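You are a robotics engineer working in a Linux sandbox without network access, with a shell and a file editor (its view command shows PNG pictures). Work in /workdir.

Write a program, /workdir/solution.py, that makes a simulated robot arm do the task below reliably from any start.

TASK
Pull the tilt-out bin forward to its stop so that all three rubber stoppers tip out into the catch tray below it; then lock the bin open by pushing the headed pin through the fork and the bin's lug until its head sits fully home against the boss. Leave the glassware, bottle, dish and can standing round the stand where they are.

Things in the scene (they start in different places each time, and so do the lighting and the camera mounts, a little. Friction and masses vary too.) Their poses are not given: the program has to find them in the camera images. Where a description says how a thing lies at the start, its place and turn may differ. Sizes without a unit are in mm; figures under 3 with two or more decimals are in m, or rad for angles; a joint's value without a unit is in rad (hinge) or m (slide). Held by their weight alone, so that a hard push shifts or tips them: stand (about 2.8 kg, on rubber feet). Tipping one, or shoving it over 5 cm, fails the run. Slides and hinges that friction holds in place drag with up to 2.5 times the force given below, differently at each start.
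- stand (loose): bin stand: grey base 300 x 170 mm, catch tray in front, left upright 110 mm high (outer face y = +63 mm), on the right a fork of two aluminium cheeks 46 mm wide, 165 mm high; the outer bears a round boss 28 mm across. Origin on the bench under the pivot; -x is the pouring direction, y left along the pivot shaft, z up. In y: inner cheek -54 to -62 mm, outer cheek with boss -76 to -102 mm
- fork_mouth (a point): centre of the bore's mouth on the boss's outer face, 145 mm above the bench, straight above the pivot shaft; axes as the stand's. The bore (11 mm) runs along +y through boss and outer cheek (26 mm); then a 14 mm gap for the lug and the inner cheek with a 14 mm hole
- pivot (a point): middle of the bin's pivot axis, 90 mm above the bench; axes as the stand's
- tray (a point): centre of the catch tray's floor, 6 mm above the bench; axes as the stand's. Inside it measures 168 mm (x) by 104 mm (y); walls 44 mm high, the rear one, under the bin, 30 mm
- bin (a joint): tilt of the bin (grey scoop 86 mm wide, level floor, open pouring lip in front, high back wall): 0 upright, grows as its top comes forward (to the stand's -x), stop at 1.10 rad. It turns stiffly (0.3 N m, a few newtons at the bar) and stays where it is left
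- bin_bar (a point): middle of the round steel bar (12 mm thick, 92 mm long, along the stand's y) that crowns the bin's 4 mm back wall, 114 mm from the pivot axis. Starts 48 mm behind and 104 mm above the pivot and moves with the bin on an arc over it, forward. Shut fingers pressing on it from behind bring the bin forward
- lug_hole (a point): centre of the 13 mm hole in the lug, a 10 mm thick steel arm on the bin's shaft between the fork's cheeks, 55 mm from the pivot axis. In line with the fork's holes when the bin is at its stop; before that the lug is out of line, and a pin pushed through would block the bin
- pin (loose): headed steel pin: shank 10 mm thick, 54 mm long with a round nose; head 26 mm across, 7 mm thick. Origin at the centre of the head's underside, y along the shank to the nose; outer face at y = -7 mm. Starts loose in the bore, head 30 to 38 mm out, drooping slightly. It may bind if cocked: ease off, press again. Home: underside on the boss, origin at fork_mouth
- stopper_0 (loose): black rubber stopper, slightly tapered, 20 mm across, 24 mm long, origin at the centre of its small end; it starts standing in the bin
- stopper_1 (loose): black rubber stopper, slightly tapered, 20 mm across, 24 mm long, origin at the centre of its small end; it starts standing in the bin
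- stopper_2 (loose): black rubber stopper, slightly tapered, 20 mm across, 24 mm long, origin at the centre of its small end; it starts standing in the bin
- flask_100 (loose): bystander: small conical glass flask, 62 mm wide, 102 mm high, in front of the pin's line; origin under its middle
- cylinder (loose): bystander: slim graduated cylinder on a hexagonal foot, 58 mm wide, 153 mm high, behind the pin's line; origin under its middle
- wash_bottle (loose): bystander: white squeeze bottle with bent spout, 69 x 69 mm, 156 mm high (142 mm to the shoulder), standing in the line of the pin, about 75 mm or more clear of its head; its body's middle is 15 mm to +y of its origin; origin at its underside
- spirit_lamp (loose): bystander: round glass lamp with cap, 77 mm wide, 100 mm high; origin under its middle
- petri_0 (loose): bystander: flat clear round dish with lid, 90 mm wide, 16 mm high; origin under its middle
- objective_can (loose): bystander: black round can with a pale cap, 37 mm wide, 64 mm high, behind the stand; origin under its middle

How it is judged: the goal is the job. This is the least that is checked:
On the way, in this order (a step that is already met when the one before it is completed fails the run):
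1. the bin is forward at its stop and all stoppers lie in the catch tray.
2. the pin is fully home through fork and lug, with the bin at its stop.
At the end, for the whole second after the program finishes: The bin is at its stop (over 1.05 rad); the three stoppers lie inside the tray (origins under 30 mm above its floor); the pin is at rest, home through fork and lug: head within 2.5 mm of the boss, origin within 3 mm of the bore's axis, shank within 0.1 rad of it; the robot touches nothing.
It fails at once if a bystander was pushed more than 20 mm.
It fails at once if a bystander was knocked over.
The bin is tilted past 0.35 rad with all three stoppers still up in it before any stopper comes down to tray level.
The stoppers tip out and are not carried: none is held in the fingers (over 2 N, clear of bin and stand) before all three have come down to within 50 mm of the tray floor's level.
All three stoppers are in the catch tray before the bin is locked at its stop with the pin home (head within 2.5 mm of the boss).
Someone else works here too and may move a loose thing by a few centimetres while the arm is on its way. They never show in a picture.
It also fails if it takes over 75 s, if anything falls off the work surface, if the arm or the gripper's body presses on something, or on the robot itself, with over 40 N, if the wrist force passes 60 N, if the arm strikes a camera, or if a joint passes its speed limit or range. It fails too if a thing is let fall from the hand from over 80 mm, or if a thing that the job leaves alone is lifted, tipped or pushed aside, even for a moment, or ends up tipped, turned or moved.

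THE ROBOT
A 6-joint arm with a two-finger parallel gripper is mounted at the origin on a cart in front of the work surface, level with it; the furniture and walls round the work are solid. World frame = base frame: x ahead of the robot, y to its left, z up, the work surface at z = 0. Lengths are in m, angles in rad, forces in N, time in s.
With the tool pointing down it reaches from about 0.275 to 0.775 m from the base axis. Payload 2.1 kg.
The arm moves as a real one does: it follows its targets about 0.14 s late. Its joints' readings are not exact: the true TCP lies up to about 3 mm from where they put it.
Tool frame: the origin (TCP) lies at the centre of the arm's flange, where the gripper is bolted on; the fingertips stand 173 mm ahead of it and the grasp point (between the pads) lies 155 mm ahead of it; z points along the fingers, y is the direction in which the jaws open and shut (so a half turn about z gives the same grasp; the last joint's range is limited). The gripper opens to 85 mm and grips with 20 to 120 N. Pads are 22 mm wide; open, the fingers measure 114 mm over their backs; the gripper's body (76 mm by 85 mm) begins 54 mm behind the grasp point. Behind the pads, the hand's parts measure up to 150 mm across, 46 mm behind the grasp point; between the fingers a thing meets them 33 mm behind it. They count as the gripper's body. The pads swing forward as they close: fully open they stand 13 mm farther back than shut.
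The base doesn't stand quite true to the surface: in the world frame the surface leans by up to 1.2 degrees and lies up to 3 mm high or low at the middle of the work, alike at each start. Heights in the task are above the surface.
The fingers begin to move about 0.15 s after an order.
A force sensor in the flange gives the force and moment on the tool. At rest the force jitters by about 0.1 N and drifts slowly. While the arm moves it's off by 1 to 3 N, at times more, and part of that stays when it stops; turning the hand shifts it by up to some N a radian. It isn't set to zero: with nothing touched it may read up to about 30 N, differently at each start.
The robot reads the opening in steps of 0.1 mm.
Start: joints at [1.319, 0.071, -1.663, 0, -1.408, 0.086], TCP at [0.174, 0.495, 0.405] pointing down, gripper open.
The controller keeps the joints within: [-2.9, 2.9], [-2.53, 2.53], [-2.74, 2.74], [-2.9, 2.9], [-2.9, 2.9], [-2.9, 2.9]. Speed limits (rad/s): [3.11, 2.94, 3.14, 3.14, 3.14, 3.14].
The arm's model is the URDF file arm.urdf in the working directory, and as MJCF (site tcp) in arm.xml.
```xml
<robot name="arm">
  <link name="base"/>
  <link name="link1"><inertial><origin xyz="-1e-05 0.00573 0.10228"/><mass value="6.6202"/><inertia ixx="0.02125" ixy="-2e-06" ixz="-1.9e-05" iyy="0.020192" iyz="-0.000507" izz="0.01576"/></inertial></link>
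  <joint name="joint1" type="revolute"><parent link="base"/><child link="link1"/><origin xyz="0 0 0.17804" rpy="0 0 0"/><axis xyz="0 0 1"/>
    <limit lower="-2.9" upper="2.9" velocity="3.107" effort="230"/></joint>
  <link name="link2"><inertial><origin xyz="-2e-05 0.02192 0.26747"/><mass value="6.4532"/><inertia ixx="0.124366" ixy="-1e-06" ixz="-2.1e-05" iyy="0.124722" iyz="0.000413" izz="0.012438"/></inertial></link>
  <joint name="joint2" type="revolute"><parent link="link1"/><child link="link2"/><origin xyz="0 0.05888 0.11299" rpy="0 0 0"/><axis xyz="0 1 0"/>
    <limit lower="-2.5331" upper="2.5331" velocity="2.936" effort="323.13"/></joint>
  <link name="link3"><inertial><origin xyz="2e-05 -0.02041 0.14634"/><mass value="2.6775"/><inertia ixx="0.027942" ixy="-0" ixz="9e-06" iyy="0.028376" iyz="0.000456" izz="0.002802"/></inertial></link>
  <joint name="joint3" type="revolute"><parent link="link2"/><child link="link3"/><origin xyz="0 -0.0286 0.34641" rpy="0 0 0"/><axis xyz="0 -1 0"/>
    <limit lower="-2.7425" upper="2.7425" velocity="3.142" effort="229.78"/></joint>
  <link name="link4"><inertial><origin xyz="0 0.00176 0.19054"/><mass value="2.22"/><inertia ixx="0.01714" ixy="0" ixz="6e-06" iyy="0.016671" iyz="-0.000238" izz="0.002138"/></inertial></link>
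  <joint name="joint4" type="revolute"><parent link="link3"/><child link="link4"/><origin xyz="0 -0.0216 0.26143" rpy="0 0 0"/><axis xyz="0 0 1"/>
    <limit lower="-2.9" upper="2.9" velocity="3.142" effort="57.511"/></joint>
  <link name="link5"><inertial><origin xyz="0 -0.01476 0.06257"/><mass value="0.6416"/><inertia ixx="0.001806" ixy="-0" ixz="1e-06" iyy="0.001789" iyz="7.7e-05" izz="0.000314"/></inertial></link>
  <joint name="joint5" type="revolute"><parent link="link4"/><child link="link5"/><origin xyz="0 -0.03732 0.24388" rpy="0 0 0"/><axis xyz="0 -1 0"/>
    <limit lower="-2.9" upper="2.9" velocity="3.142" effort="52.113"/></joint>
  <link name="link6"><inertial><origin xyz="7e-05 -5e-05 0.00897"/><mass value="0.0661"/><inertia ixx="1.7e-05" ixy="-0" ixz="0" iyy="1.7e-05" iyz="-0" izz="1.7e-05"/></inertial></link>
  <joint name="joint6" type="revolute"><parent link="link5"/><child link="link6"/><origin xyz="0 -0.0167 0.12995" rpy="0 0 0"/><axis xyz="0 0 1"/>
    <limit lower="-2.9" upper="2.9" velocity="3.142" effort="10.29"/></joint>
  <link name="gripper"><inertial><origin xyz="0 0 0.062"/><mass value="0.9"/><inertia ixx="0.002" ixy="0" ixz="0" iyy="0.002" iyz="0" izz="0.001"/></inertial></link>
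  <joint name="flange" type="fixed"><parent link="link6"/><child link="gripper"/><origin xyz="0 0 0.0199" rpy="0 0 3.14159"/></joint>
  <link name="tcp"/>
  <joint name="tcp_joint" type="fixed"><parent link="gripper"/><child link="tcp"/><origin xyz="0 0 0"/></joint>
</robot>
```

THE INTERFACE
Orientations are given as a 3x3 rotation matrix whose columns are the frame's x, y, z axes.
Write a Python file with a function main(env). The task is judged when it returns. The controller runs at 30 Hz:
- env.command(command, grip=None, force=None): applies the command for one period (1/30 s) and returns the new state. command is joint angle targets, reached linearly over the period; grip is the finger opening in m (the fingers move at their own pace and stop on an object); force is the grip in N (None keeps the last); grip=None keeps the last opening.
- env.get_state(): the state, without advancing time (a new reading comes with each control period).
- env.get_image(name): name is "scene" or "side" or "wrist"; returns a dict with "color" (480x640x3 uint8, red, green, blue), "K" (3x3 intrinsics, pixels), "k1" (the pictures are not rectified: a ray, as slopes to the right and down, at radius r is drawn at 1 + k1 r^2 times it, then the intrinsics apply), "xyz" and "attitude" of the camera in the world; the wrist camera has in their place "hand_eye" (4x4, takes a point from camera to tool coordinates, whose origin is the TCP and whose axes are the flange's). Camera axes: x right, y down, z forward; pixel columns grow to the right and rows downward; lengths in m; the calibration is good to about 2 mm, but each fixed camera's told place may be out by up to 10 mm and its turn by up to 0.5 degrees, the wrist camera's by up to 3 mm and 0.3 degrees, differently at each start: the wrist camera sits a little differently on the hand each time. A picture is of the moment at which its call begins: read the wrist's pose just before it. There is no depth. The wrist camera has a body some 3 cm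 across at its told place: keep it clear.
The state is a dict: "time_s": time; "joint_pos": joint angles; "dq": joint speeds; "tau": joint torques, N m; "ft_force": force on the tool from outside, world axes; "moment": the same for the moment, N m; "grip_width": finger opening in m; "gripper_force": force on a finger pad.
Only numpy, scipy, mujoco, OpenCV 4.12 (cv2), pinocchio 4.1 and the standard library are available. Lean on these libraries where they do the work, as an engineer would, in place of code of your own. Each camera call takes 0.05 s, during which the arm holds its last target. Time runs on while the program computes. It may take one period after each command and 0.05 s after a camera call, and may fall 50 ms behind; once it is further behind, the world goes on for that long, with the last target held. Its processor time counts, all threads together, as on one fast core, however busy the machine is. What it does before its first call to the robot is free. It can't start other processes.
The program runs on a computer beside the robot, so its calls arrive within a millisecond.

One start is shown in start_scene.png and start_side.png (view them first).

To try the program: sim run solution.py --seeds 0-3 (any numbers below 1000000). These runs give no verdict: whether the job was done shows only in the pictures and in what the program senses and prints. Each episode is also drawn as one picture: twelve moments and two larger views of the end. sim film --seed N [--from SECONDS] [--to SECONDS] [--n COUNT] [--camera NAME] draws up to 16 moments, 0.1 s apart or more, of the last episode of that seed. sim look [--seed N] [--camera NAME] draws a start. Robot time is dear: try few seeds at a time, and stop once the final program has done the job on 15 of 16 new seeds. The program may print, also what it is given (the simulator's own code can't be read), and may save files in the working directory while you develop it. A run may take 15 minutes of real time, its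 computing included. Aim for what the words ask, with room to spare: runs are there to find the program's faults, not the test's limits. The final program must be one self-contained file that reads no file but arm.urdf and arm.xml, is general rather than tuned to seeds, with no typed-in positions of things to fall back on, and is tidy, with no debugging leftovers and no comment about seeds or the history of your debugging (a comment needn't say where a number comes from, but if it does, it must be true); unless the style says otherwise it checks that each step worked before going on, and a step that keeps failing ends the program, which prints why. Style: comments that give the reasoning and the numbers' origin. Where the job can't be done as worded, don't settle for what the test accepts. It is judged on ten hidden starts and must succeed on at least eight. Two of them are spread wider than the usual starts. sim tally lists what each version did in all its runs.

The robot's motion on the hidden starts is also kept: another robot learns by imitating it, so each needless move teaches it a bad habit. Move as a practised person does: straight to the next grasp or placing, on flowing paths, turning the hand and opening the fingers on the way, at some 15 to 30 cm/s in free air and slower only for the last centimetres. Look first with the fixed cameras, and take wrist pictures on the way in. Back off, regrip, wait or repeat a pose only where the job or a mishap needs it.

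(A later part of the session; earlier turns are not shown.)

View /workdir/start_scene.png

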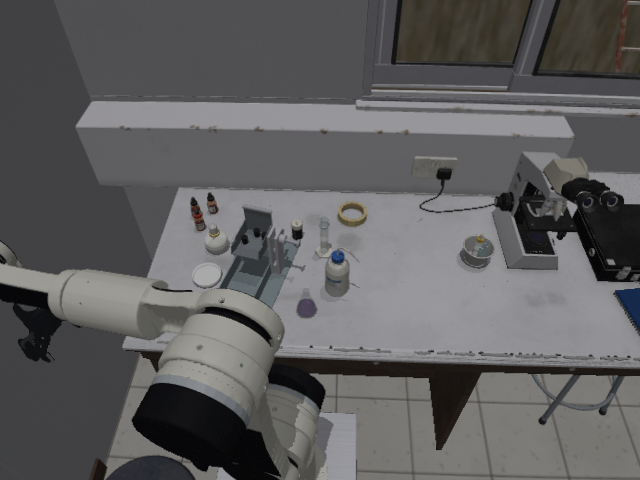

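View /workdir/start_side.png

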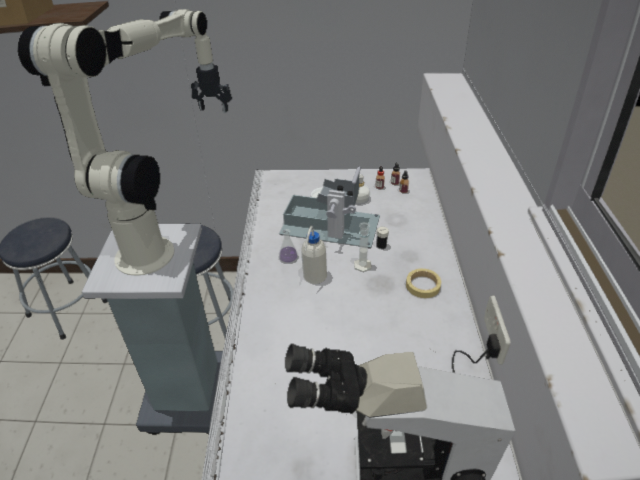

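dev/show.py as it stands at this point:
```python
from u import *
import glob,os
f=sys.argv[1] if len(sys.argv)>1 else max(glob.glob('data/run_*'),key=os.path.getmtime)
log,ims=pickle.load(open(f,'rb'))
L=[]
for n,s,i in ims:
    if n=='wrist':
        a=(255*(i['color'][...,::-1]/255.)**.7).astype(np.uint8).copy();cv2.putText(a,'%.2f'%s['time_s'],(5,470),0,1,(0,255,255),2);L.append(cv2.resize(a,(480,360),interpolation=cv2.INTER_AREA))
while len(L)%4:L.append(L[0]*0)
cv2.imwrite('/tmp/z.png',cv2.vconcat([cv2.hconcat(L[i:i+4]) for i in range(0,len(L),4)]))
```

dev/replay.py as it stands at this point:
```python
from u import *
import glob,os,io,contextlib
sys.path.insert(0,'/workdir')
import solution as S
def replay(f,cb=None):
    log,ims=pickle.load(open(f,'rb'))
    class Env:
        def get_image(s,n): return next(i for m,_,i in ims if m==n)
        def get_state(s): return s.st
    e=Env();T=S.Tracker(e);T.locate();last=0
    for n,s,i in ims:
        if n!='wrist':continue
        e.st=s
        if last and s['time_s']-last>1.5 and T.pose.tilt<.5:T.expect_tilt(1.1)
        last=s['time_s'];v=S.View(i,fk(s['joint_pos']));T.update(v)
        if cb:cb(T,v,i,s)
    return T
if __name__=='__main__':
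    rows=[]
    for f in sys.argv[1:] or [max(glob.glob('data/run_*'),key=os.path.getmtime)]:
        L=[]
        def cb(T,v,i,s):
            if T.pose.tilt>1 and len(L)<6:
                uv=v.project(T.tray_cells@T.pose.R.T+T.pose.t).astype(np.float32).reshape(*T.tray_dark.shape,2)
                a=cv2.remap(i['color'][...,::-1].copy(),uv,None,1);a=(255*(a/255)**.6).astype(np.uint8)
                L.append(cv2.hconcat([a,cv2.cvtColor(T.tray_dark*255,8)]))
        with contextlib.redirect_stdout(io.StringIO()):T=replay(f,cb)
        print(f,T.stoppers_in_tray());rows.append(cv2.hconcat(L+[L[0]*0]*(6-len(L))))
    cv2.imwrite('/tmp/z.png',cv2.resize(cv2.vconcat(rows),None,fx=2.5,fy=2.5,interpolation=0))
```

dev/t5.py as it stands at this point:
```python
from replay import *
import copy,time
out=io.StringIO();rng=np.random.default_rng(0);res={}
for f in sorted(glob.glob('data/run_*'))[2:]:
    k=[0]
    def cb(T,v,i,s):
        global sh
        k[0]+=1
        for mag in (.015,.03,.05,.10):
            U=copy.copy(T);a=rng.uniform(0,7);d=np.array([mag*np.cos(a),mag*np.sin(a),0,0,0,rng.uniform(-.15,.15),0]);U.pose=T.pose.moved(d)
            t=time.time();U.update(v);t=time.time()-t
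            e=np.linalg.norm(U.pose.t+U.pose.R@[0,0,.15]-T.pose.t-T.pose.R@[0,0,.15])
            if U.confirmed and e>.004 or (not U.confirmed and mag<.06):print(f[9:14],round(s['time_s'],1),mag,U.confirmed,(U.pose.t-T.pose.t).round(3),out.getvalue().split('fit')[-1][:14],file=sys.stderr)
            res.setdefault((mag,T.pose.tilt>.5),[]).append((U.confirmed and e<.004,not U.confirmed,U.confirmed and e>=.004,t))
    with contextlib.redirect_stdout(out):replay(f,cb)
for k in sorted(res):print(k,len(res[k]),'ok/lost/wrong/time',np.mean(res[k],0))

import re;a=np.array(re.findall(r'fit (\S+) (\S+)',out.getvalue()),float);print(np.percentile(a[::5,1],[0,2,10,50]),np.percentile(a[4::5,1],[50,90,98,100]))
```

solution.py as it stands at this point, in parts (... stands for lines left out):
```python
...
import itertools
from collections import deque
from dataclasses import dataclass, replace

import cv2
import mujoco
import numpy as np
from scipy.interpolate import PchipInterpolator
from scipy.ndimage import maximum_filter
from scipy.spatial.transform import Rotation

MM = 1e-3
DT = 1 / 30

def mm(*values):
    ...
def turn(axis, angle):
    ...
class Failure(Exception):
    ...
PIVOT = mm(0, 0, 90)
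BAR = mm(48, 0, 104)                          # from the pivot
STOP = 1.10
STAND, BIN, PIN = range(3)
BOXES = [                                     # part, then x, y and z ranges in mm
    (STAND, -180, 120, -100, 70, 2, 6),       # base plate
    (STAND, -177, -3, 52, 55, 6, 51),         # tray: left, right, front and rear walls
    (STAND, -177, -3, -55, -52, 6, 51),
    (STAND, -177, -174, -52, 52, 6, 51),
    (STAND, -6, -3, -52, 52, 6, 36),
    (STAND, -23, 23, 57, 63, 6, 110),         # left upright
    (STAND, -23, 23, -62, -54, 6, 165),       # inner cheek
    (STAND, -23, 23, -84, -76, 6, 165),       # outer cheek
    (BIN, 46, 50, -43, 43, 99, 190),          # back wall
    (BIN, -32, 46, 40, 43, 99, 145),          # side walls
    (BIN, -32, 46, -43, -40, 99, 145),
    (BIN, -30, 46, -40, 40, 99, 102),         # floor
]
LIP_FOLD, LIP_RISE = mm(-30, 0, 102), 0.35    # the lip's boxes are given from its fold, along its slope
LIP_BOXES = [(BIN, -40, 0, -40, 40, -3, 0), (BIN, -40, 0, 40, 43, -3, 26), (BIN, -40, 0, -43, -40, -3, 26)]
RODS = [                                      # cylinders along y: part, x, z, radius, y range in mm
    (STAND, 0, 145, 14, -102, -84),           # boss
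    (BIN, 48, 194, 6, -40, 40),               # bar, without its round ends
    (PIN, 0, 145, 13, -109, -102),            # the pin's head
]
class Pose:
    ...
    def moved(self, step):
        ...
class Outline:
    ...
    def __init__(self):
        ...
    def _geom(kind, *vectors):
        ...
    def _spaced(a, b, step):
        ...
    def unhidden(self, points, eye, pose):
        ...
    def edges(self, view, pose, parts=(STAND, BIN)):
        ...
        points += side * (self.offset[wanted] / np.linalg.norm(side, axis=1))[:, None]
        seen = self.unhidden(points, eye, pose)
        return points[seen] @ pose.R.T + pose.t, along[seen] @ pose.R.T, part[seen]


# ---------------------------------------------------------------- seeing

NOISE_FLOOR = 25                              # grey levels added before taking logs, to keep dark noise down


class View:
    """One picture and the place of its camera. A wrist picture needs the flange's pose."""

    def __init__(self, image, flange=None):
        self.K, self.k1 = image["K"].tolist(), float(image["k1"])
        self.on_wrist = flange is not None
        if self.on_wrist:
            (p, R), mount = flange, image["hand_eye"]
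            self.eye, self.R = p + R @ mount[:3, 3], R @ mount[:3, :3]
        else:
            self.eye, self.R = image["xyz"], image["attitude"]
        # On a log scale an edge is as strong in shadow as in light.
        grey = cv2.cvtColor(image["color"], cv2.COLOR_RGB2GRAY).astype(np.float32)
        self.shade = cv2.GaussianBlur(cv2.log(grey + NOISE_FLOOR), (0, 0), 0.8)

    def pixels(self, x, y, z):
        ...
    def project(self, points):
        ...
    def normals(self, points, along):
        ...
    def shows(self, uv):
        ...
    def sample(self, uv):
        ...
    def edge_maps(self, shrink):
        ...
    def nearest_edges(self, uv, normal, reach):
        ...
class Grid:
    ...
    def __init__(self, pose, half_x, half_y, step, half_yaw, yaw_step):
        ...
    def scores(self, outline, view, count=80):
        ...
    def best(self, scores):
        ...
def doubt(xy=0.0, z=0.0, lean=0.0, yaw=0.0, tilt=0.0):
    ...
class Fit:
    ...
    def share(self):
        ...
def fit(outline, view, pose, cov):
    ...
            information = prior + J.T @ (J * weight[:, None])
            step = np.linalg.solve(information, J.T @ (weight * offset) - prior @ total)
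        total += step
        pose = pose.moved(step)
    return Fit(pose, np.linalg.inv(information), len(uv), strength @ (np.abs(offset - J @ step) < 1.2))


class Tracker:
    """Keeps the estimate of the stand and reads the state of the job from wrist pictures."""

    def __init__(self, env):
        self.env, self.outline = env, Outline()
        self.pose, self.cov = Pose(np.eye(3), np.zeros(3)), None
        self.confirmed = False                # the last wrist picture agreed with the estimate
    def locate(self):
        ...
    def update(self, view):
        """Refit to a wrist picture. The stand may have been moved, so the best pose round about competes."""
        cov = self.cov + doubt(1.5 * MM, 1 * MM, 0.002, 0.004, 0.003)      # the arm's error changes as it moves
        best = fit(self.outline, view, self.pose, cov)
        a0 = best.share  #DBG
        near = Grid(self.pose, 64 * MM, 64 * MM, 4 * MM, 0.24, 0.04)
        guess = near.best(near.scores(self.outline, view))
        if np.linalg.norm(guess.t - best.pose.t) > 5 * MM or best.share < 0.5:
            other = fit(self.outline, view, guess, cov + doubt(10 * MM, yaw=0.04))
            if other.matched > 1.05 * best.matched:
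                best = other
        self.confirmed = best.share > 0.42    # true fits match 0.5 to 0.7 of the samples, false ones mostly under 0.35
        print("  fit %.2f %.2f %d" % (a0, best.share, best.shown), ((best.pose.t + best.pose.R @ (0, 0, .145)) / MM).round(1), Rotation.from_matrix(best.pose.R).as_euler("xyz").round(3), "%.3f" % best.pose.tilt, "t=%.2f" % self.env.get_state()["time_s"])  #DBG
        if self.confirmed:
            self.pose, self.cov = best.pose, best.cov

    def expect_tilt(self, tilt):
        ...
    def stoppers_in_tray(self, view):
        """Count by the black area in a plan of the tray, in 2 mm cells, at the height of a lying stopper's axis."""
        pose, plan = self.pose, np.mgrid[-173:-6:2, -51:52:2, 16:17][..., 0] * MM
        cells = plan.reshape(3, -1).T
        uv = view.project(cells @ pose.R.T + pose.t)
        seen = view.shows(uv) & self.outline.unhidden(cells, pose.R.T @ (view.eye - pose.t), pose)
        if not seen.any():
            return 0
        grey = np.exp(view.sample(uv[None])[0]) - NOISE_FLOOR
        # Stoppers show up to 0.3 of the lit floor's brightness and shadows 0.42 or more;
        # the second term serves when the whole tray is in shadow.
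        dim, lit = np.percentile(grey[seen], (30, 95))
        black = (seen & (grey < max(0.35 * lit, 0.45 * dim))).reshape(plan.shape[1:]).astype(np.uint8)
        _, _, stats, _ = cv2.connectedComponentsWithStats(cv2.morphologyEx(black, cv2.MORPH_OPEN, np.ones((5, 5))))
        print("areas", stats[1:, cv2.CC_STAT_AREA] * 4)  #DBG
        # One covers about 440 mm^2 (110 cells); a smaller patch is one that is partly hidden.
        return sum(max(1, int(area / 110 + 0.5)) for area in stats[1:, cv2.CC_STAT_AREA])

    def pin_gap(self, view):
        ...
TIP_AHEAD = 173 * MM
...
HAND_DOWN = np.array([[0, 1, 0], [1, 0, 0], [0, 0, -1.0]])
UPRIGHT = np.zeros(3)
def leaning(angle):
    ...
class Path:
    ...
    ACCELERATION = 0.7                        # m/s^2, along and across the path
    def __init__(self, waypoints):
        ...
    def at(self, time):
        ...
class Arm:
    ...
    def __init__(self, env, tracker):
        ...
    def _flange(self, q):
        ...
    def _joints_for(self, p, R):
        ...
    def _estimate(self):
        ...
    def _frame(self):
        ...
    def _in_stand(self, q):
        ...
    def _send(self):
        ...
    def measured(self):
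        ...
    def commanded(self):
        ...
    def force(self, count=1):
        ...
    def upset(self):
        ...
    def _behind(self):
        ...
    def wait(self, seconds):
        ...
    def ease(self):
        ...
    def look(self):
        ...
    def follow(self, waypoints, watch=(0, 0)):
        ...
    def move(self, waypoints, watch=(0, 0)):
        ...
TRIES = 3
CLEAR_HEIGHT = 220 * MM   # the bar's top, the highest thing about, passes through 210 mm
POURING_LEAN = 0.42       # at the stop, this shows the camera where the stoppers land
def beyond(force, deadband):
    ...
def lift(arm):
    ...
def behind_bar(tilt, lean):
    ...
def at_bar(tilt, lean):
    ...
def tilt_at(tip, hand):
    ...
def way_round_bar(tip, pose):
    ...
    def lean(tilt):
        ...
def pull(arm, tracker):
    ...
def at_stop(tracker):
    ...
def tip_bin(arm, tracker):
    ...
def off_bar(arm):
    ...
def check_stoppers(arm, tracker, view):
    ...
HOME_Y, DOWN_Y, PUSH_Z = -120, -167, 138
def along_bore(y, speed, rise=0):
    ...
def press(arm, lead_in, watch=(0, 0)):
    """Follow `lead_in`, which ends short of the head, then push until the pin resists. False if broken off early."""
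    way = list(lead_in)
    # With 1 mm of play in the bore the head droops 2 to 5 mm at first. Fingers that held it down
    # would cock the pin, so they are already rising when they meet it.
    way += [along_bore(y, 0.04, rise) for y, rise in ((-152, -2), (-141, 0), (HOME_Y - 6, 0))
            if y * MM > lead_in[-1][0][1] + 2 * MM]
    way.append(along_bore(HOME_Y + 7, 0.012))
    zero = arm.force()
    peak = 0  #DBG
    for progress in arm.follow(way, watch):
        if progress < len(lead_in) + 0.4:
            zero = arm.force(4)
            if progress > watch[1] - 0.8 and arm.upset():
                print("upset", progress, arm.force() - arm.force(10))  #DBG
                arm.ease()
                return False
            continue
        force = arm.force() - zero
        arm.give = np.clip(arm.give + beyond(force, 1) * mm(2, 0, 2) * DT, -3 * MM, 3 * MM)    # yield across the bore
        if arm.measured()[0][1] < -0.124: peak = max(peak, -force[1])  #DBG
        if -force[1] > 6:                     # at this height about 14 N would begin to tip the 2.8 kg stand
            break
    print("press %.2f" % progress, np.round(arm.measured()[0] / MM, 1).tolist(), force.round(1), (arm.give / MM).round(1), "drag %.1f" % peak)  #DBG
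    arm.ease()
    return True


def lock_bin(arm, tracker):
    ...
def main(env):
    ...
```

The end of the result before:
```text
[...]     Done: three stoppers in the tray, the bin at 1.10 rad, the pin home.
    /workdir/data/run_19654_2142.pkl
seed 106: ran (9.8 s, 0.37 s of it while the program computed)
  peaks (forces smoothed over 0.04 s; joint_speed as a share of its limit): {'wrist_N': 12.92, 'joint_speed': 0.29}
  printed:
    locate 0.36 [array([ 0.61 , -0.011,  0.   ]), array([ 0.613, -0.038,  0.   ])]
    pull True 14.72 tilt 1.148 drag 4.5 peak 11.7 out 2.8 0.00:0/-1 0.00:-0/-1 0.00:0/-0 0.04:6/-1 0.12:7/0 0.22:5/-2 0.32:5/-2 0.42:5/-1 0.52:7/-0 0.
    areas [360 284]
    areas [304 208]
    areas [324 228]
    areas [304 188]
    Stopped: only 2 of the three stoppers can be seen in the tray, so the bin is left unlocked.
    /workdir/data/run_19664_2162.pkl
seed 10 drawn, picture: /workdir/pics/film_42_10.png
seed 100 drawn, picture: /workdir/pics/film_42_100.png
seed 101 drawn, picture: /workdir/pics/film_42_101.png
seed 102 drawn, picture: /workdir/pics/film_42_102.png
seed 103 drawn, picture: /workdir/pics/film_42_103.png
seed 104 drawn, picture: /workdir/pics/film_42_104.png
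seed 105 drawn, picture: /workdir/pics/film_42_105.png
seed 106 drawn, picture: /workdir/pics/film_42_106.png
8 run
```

```bash
cd /workdir; python dev/show.py data/run_19664*; cp /tmp/z.png /tmp/a.png;  python dev/show.py data/run_19612*
```

View /tmp/a.png

View /tmp/z.png

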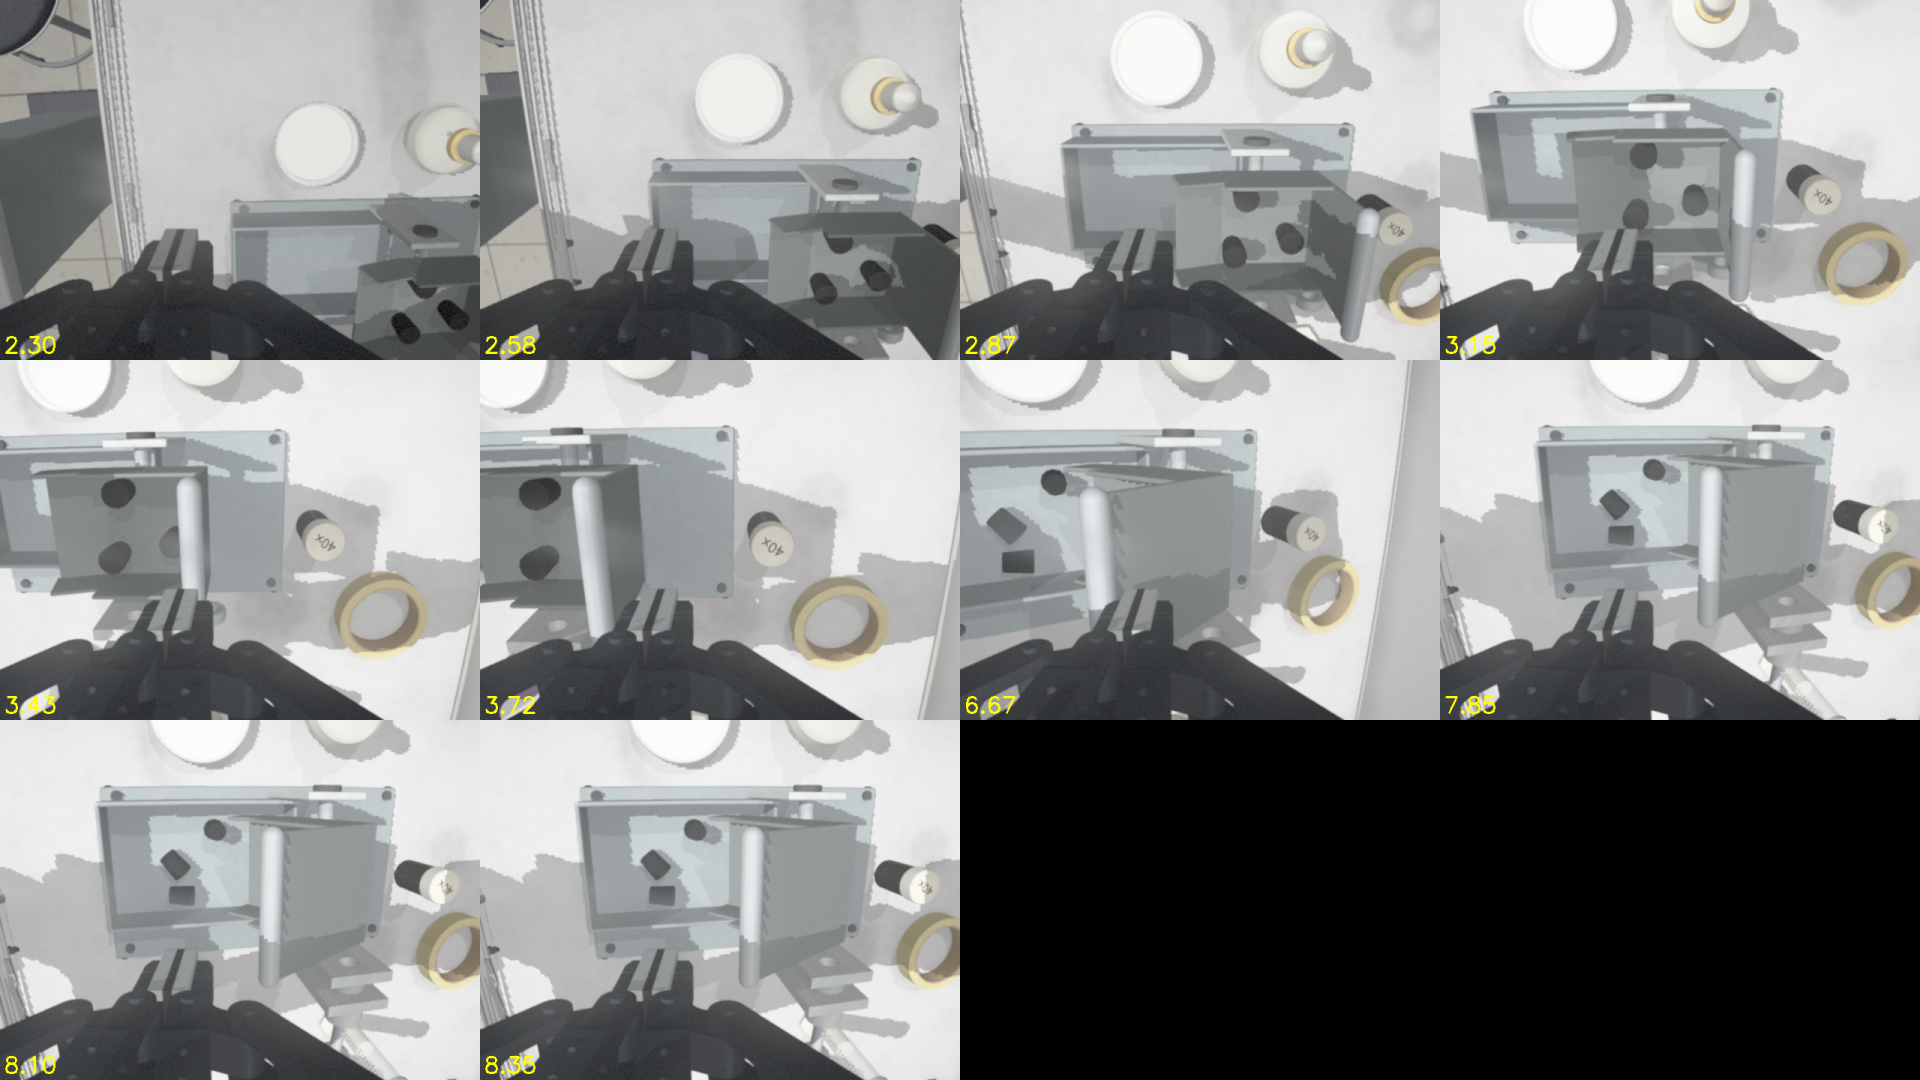

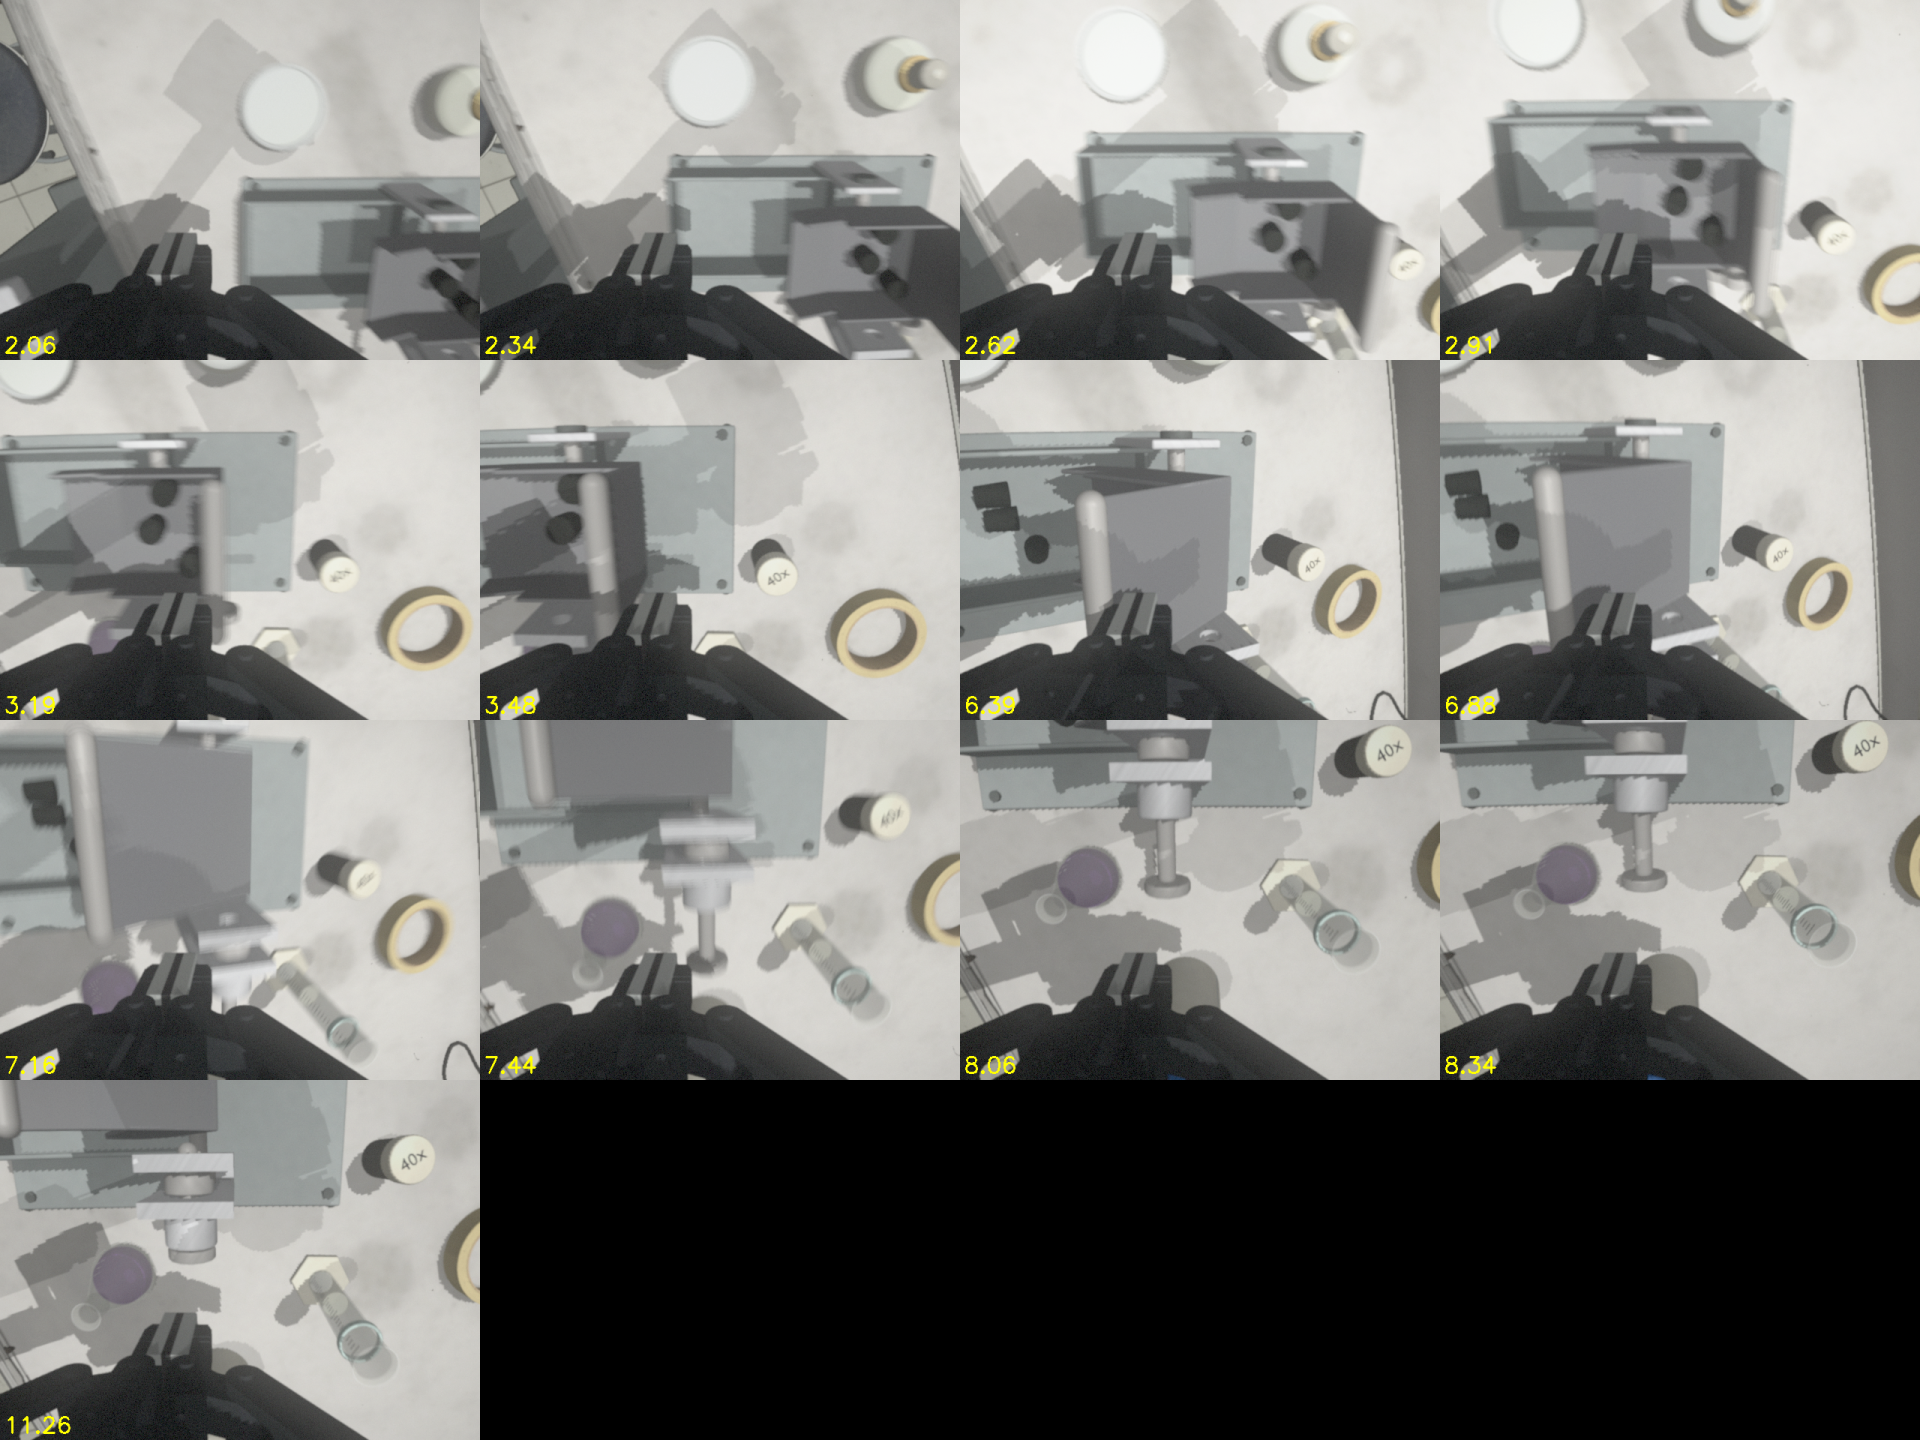

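```bash
cd /workdir; for s in $(seq 200 223); do sim look --seed $s --camera side; done | sed 's/picture: //' > /tmp/l.txt; python -c "
import cv2,numpy as np
ims=[cv2.resize(cv2.imread(f.strip())[120:380,200:500],None,fx=1.07,fy=1.07) for f in open('/tmp/l.txt')]
cv2.imwrite('/tmp/z.png',cv2.vconcat([cv2.hconcat(ims[i:i+6]) for i in range(0,24,6)]))"
```

View /tmp/z.png

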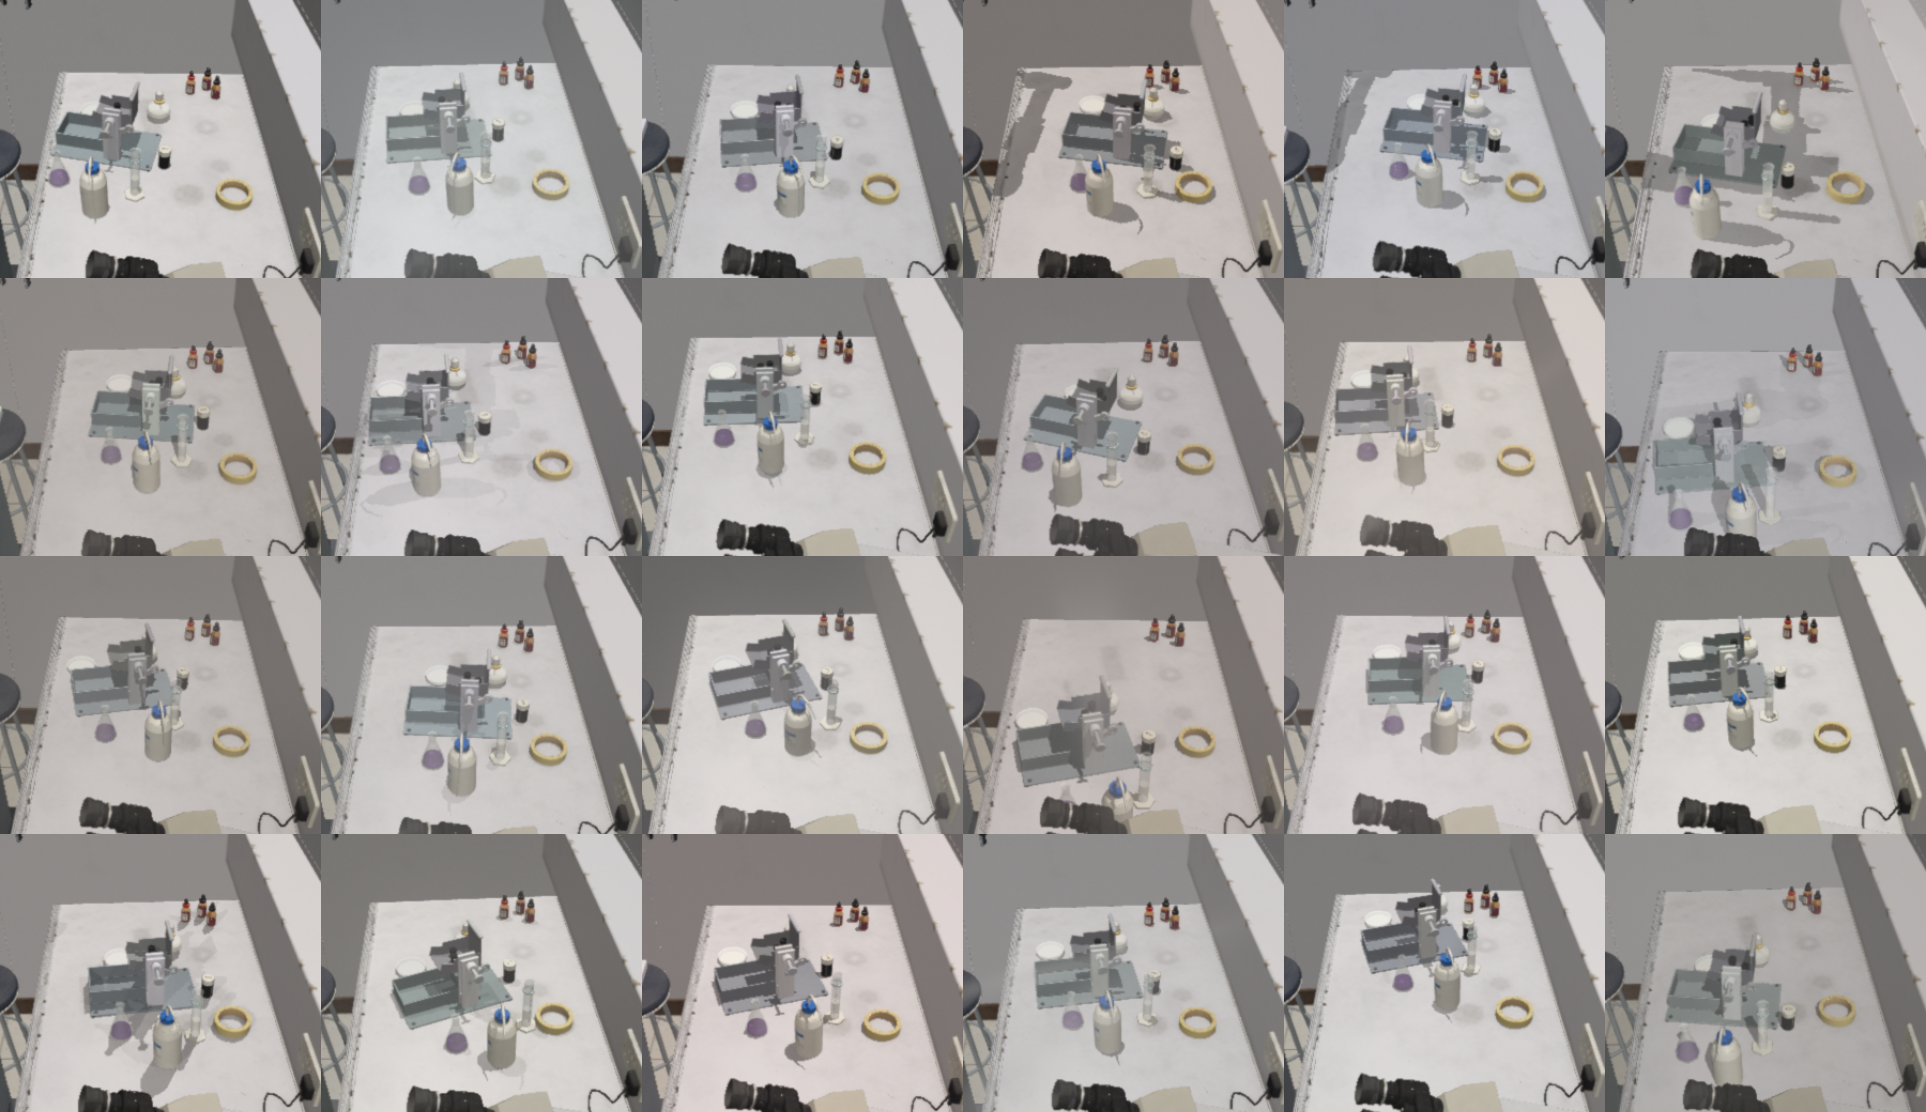

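```bash
cd /workdir; python - <<'E'
s=open('solution.py').read()
s=s.replace('''        # On a log scale an edge is as strong in shadow as in light.
        grey = cv2.cvtColor(image["color"], cv2.COLOR_RGB2GRAY).astype(np.float32)
        self.shade = cv2.GaussianBlur(cv2.log(grey + NOISE_FLOOR), (0, 0), 0.8)
''','''        # Haze lifts the black level, so that is taken off. On a log scale an edge is then about as
        # strong in shadow as in light; the 30 grey levels added keep the noise in the dark down.
        grey = cv2.cvtColor(image["color"], cv2.COLOR_RGB2GRAY).astype(np.float32)
        grey = np.maximum(grey - float(np.percentile(grey[::8, ::8], 1)), 0)
        self.shade = cv2.GaussianBlur(cv2.log(grey + 30), (0, 0), 0.8)
''')
a=s.index("NOISE_FLOOR = 25"); b=s.index("class View:"); s=s[:a]+s[b:]
a=s.index("        if not seen.any():"); b=s.index("        _, _, stats, _ =")
s=s[:a]+'''        if seen.sum() < 1000:
            return 0
        grey = np.exp(view.sample(uv[None])[0])
        # Glare and shadow rule out a fixed threshold. The stoppers are the darkest things in the tray
        # and cover some 330 cells, so the 40th darkest cell is rubber and the 480th is shaded floor.
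        rubber, floor = np.sort(grey[seen])[[40, 480]]
        black = seen & (grey < min(0.35 * rubber + 0.65 * floor, 0.88 * floor))
        black = black.reshape(plan.shape[1:]).astype(np.uint8)
'''+s[b:]
a=s.index("        if np.linalg.norm(guess.t"); b=s.index('        print("  fit')
s=s[:a]+'''        # A true fit matches 0.5 to 0.7 of the samples, or down to 0.35 in a picture blurred by motion.
        # A false one matches about 0.2, or up to 0.35 if it was picked by the search.
        needed = 0.3
        if np.linalg.norm(guess.t - best.pose.t) > 5 * MM or best.share < 0.5:
            other = fit(self.outline, view, guess, cov + doubt(10 * MM, yaw=0.04))
            if other.matched > 1.15 * best.matched:
                best, needed = other, 0.38
        self.confirmed = best.share > needed
'''+s[b:]
s=s.replace("progress > watch[1] - 0.8 and","progress > watch[1] - 0.6 and")
open('solution.py','w').write(s)
E
mv data/run_18657* data/run_19318* data/run_19394* /tmp/
cat > dev/t6.py <<'E'
from replay import *
import re
rng=np.random.default_rng(0);Y,X=np.mgrid[:480,:640]
for f in sorted(glob.glob('data/run_*')):
    R=[];out=io.StringIO()
    def cb(T,v,i,s):
        if T.pose.tilt>1 and not R:
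            c=i['color'].astype(float);fl=fk(s['joint_pos'])
            cnt=lambda c:T.stoppers_in_tray(S.View({**i,'color':np.clip(c,0,255).astype(np.uint8)},fl))
            R.append(cnt(c));R.append(out.getvalue().split('areas')[-1].strip())
            r=[]
            for k in range(5):
                g=(.4*np.exp(-((X-rng.uniform(0,250))**2+(Y-rng.uniform(100,300))**2)/2/rng.uniform(80,200)**2))[...,None]
                r.append(cnt(c*(1-g)+230*g+rng.normal(0,3,c.shape)))
            R.append(r);R.append(cnt(c*.5+rng.normal(0,3,c.shape)))
            g=cv2.GaussianBlur(c.mean(2),(0,0),4);g[:130]=255;g[295:]=255;g[:,175:]=255;y,x=np.unravel_index(g.argmin(),g.shape)
            m=((X-x)**2+(Y-y)**2<27**2);c2=c.copy();c2[m]=np.percentile(c[(X-x)**2+(Y-y)**2<50**2],65,axis=0);R.append(('minus one',cnt(c2)))
    with contextlib.redirect_stdout(out):T=replay(f,cb)
    a=np.array(re.findall(r'fit (\S+) (\S+)',out.getvalue()),float)
    print(f[9:19],'min share',a[:,1].min(),*R)
E
python dev/t6.py;  OMP_NUM_THREADS=1 python dev/t5.py 2>&1 | grep -v False.\\[
```

```text
18195_1555 min share 0.55 3 [452 444 448] [3, 1, 1, 3, 3] 3 ('minus one', 2)
18516_1627 min share 0.55 3 [460 452 448] [3, 2, 3, 3, 3] 3 ('minus one', 2)
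18650_1702 min share 0.58 3 [456 424 500] [3, 2, 3, 3, 2] 3 ('minus one', 2)
18651_1701 min share 0.56 3 [420 480 424] [3, 3, 3, 3, 3] 3 ('minus one', 2)
18659_1697 min share 0.54 3 [460 440 456] [1, 3, 3, 3, 3] 3 ('minus one', 2)
18706_1735 min share 0.58 3 [444 420 424] [1, 3, 2, 3, 2] 3 ('minus one', 2)
18707_1732 min share 0.61 3 [404 460 432] [2, 3, 3, 3, 3] 3 ('minus one', 2)
18976_1873 min share 0.57 3 [492 324 140] [3, 3, 3, 0, 3] 3 ('minus one', 2)
18978_1870 min share 0.59 3 [428 444 448] [1, 3, 1, 2, 1] 3 ('minus one', 2)
18991_1868 min share 0.43 3 [900 440] [3, 3, 3, 3, 3] 3 ('minus one', 2)
19000_1872 min share 0.52 3 [452 432 452] [3, 1, 1, 2, 2] 3 ('minus one', 2)
19559_2108 min share 0.53 3 [484 428 296] [1, 2, 2, 2, 3] 3 ('minus one', 2)
19561_2104 min share 0.56 3 [452 452 408] [1, 3, 2, 3, 2] 3 ('minus one', 2)
19561_2107 min share 0.58 3 [188 448 416] [2, 3, 2, 3, 3] 3 ('minus one', 2)
19612_2103 min share 0.41 3 [884 376] [1, 2, 3, 2, 3] 3 ('minus one', 2)
19633_2136 min share 0.54 3 [404 432 264] [1, 1, 1, 1, 1] 3 ('minus one', 2)
19633_2139 min share 0.51 3 [456 428 452] [3, 3, 2, 2, 3] 3 ('minus one', 2)
19654_2142 min share 0.55 3 [448 412 456] [3, 2, 3, 3, 1] 3 ('minus one', 2)
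19664_2162 min share 0.57 3 [364 448 284] [2, 2, 2, 2, 2] 3 ('minus one', 2)
18650 6.4 0.05 True [-0.011  0.004  0.   ]  0.13 0.48 412
18650 7.0 0.1 True [-0.089 -0.152  0.   ]  0.13 0.39 240
18651 2.2 0.1 True [ 0.014 -0.002 -0.001]  0.13 0.40 555
18707 2.8 0.1 True [-0.081  0.007  0.   ]  0.30 0.47 445
18978 1.6 0.1 True [-0.016  0.003 -0.   ]  0.12 0.42 535
19000 3.1 0.1 True [-0.093 -0.024 -0.   ]  0.08 0.43 369
19559 2.3 0.1 True [-0.032  0.004  0.   ]  0.11 0.41 514
19561 7.8 0.015 True [-0.014 -0.     0.   ]  0.37 0.37 328
19612 3.5 0.05 True [ 0.004 -0.001  0.   ]  0.18 0.40 515
19633 6.6 0.1 True [ 0.022  0.005 -0.001]  0.07 0.38 568
19633 10.9 0.1 True [-0.116  0.021 -0.   ]  0.17 0.45 224
(0.015, np.False_) 94 ok/lost/wrong/time [1.     0.     0.     0.1042]
(0.015, np.True_) 106 ok/lost/wrong/time [0.9717 0.0189 0.0094 0.0997]
(0.03, np.False_) 94 ok/lost/wrong/time [1.    0.    0.    0.101]
(0.03, np.True_) 106 ok/lost/wrong/time [0.9434 0.0566 0.     0.0985]
(0.05, np.False_) 94 ok/lost/wrong/time [0.9894 0.     0.0106 0.1022]
(0.05, np.True_) 106 ok/lost/wrong/time [0.8585 0.1321 0.0094 0.1004]
(0.1, np.False_) 94 ok/lost/wrong/time [0.     0.9468 0.0532 0.1051]
(0.1, np.True_) 106 ok/lost/wrong/time [0.     0.9717 0.0283 0.0991]
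[0.41 0.43 0.56 0.62] [0.2    0.33   0.4102 0.47  ]
```

```bash
cd /workdir; python - <<'E'
s=open('solution.py').read()
a=s.index("        grey = np.exp(view.sample"); b=s.index("        _, _, stats, _ =")
s=s[:a]+'''        grey = without_glare(np.exp(view.sample(uv.reshape(*plan.shape[1:], 2))))
        seen = seen.reshape(grey.shape)
        # Shadows rule out a fixed threshold. The stoppers are the darkest things in the tray and
        # cover some 330 cells, so the 40th darkest cell is rubber and the 480th is shaded floor.
        rubber, floor = np.sort(grey[seen])[[40, 480]]
        black = (seen & (grey < floor - max(0.35 * (floor - rubber), 8))).astype(np.uint8)
'''+s[b:]
s=s.replace("class Tracker:",'''def without_glare(grey):
    """Rebuild a picture from its steps of over 4 grey levels alone (Retinex): glare is smooth, things are not."""
    divergence, eigenvalues = 0, 0
    for axis, size in enumerate(grey.shape):
        steps = np.diff(grey, axis=axis)
        divergence += np.diff(steps * (np.abs(steps) > 4), axis=axis, prepend=0, append=0)
        eigenvalues = eigenvalues + np.expand_dims(2 * np.cos(np.pi * np.arange(size) / size) - 2, 1 - axis)
    eigenvalues[0, 0] = np.inf
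    return idctn(dctn(divergence) / eigenvalues)


class Tracker:''')
s=s.replace("from scipy.interpolate","from scipy.fft import dctn, idctn\nfrom scipy.interpolate")
open('solution.py','w').write(s)
E
python dev/t6.py; cat > dev/t7.py <<'E'
from replay import *
import glob
for f in glob.glob('data/run_19664*')+glob.glob('data/run_18976*'):
    R=[]
    with contextlib.redirect_stdout(io.StringIO()):replay(f,lambda T,v,i,s:R.append((round(s['time_s'],1),T.stoppers_in_tray(v))) if T.pose.tilt>1 else 0)
    print(R)
E
python dev/t7.py
```

```text
18195_1555 min share 0.55 3 [452 468 448] [3, 3, 3, 3, 3] 3 ('minus one', 2)
18516_1627 min share 0.55 3 [460 460 448] [3, 3, 3, 3, 3] 3 ('minus one', 2)
18650_1702 min share 0.58 3 [456 424 500] [3, 3, 3, 3, 3] 3 ('minus one', 2)
18651_1701 min share 0.56 3 [416 484 424] [3, 3, 3, 3, 3] 3 ('minus one', 2)
18659_1697 min share 0.54 3 [460 440 452] [2, 3, 3, 3, 3] 3 ('minus one', 2)
18706_1735 min share 0.58 3 [448 432 424] [3, 4, 3, 3, 3] 3 ('minus one', 2)
18707_1732 min share 0.61 3 [404 460 432] [3, 3, 3, 3, 3] 3 ('minus one', 2)
18976_1873 min share 0.57 3 [496 324 160] [3, 3, 3, 3, 3] 3 ('minus one', 2)
18978_1870 min share 0.59 3 [428 448 448] [3, 3, 3, 3, 3] 3 ('minus one', 2)
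18991_1868 min share 0.43 3 [876 444] [3, 3, 3, 3, 3] 3 ('minus one', 2)
19000_1872 min share 0.52 3 [456 432 452] [3, 3, 3, 3, 3] 3 ('minus one', 2)
19559_2108 min share 0.53 3 [484 428 300] [3, 3, 3, 3, 3] 3 ('minus one', 2)
19561_2104 min share 0.56 3 [452 448 408] [3, 3, 3, 3, 3] 3 ('minus one', 2)
19561_2107 min share 0.58 3 [188 452 416] [3, 3, 3, 3, 3] 3 ('minus one', 2)
19612_2103 min share 0.41 3 [884 356] [1, 2, 3, 3, 3] 3 ('minus one', 2)
19633_2136 min share 0.54 3 [404 456 264] [3, 3, 3, 3, 3] 3 ('minus one', 2)
19633_2139 min share 0.51 3 [456 428 452] [3, 3, 3, 3, 3] 3 ('minus one', 2)
19654_2142 min share 0.55 3 [428 416 456] [3, 3, 3, 3, 3] 3 ('minus one', 2)
19664_2162 min share 0.57 3 [364 448 288] [3, 3, 2, 2, 3] 3 ('minus one', 2)
[(6.7, 3), (7.8, 3), (8.1, 3), (8.3, 3)]
[(6.5, 3), (7.7, 3), (8.0, 3), (8.3, 3), (8.6, 1), (8.8, 0), (9.1, 0), (11.9, 0)]
```

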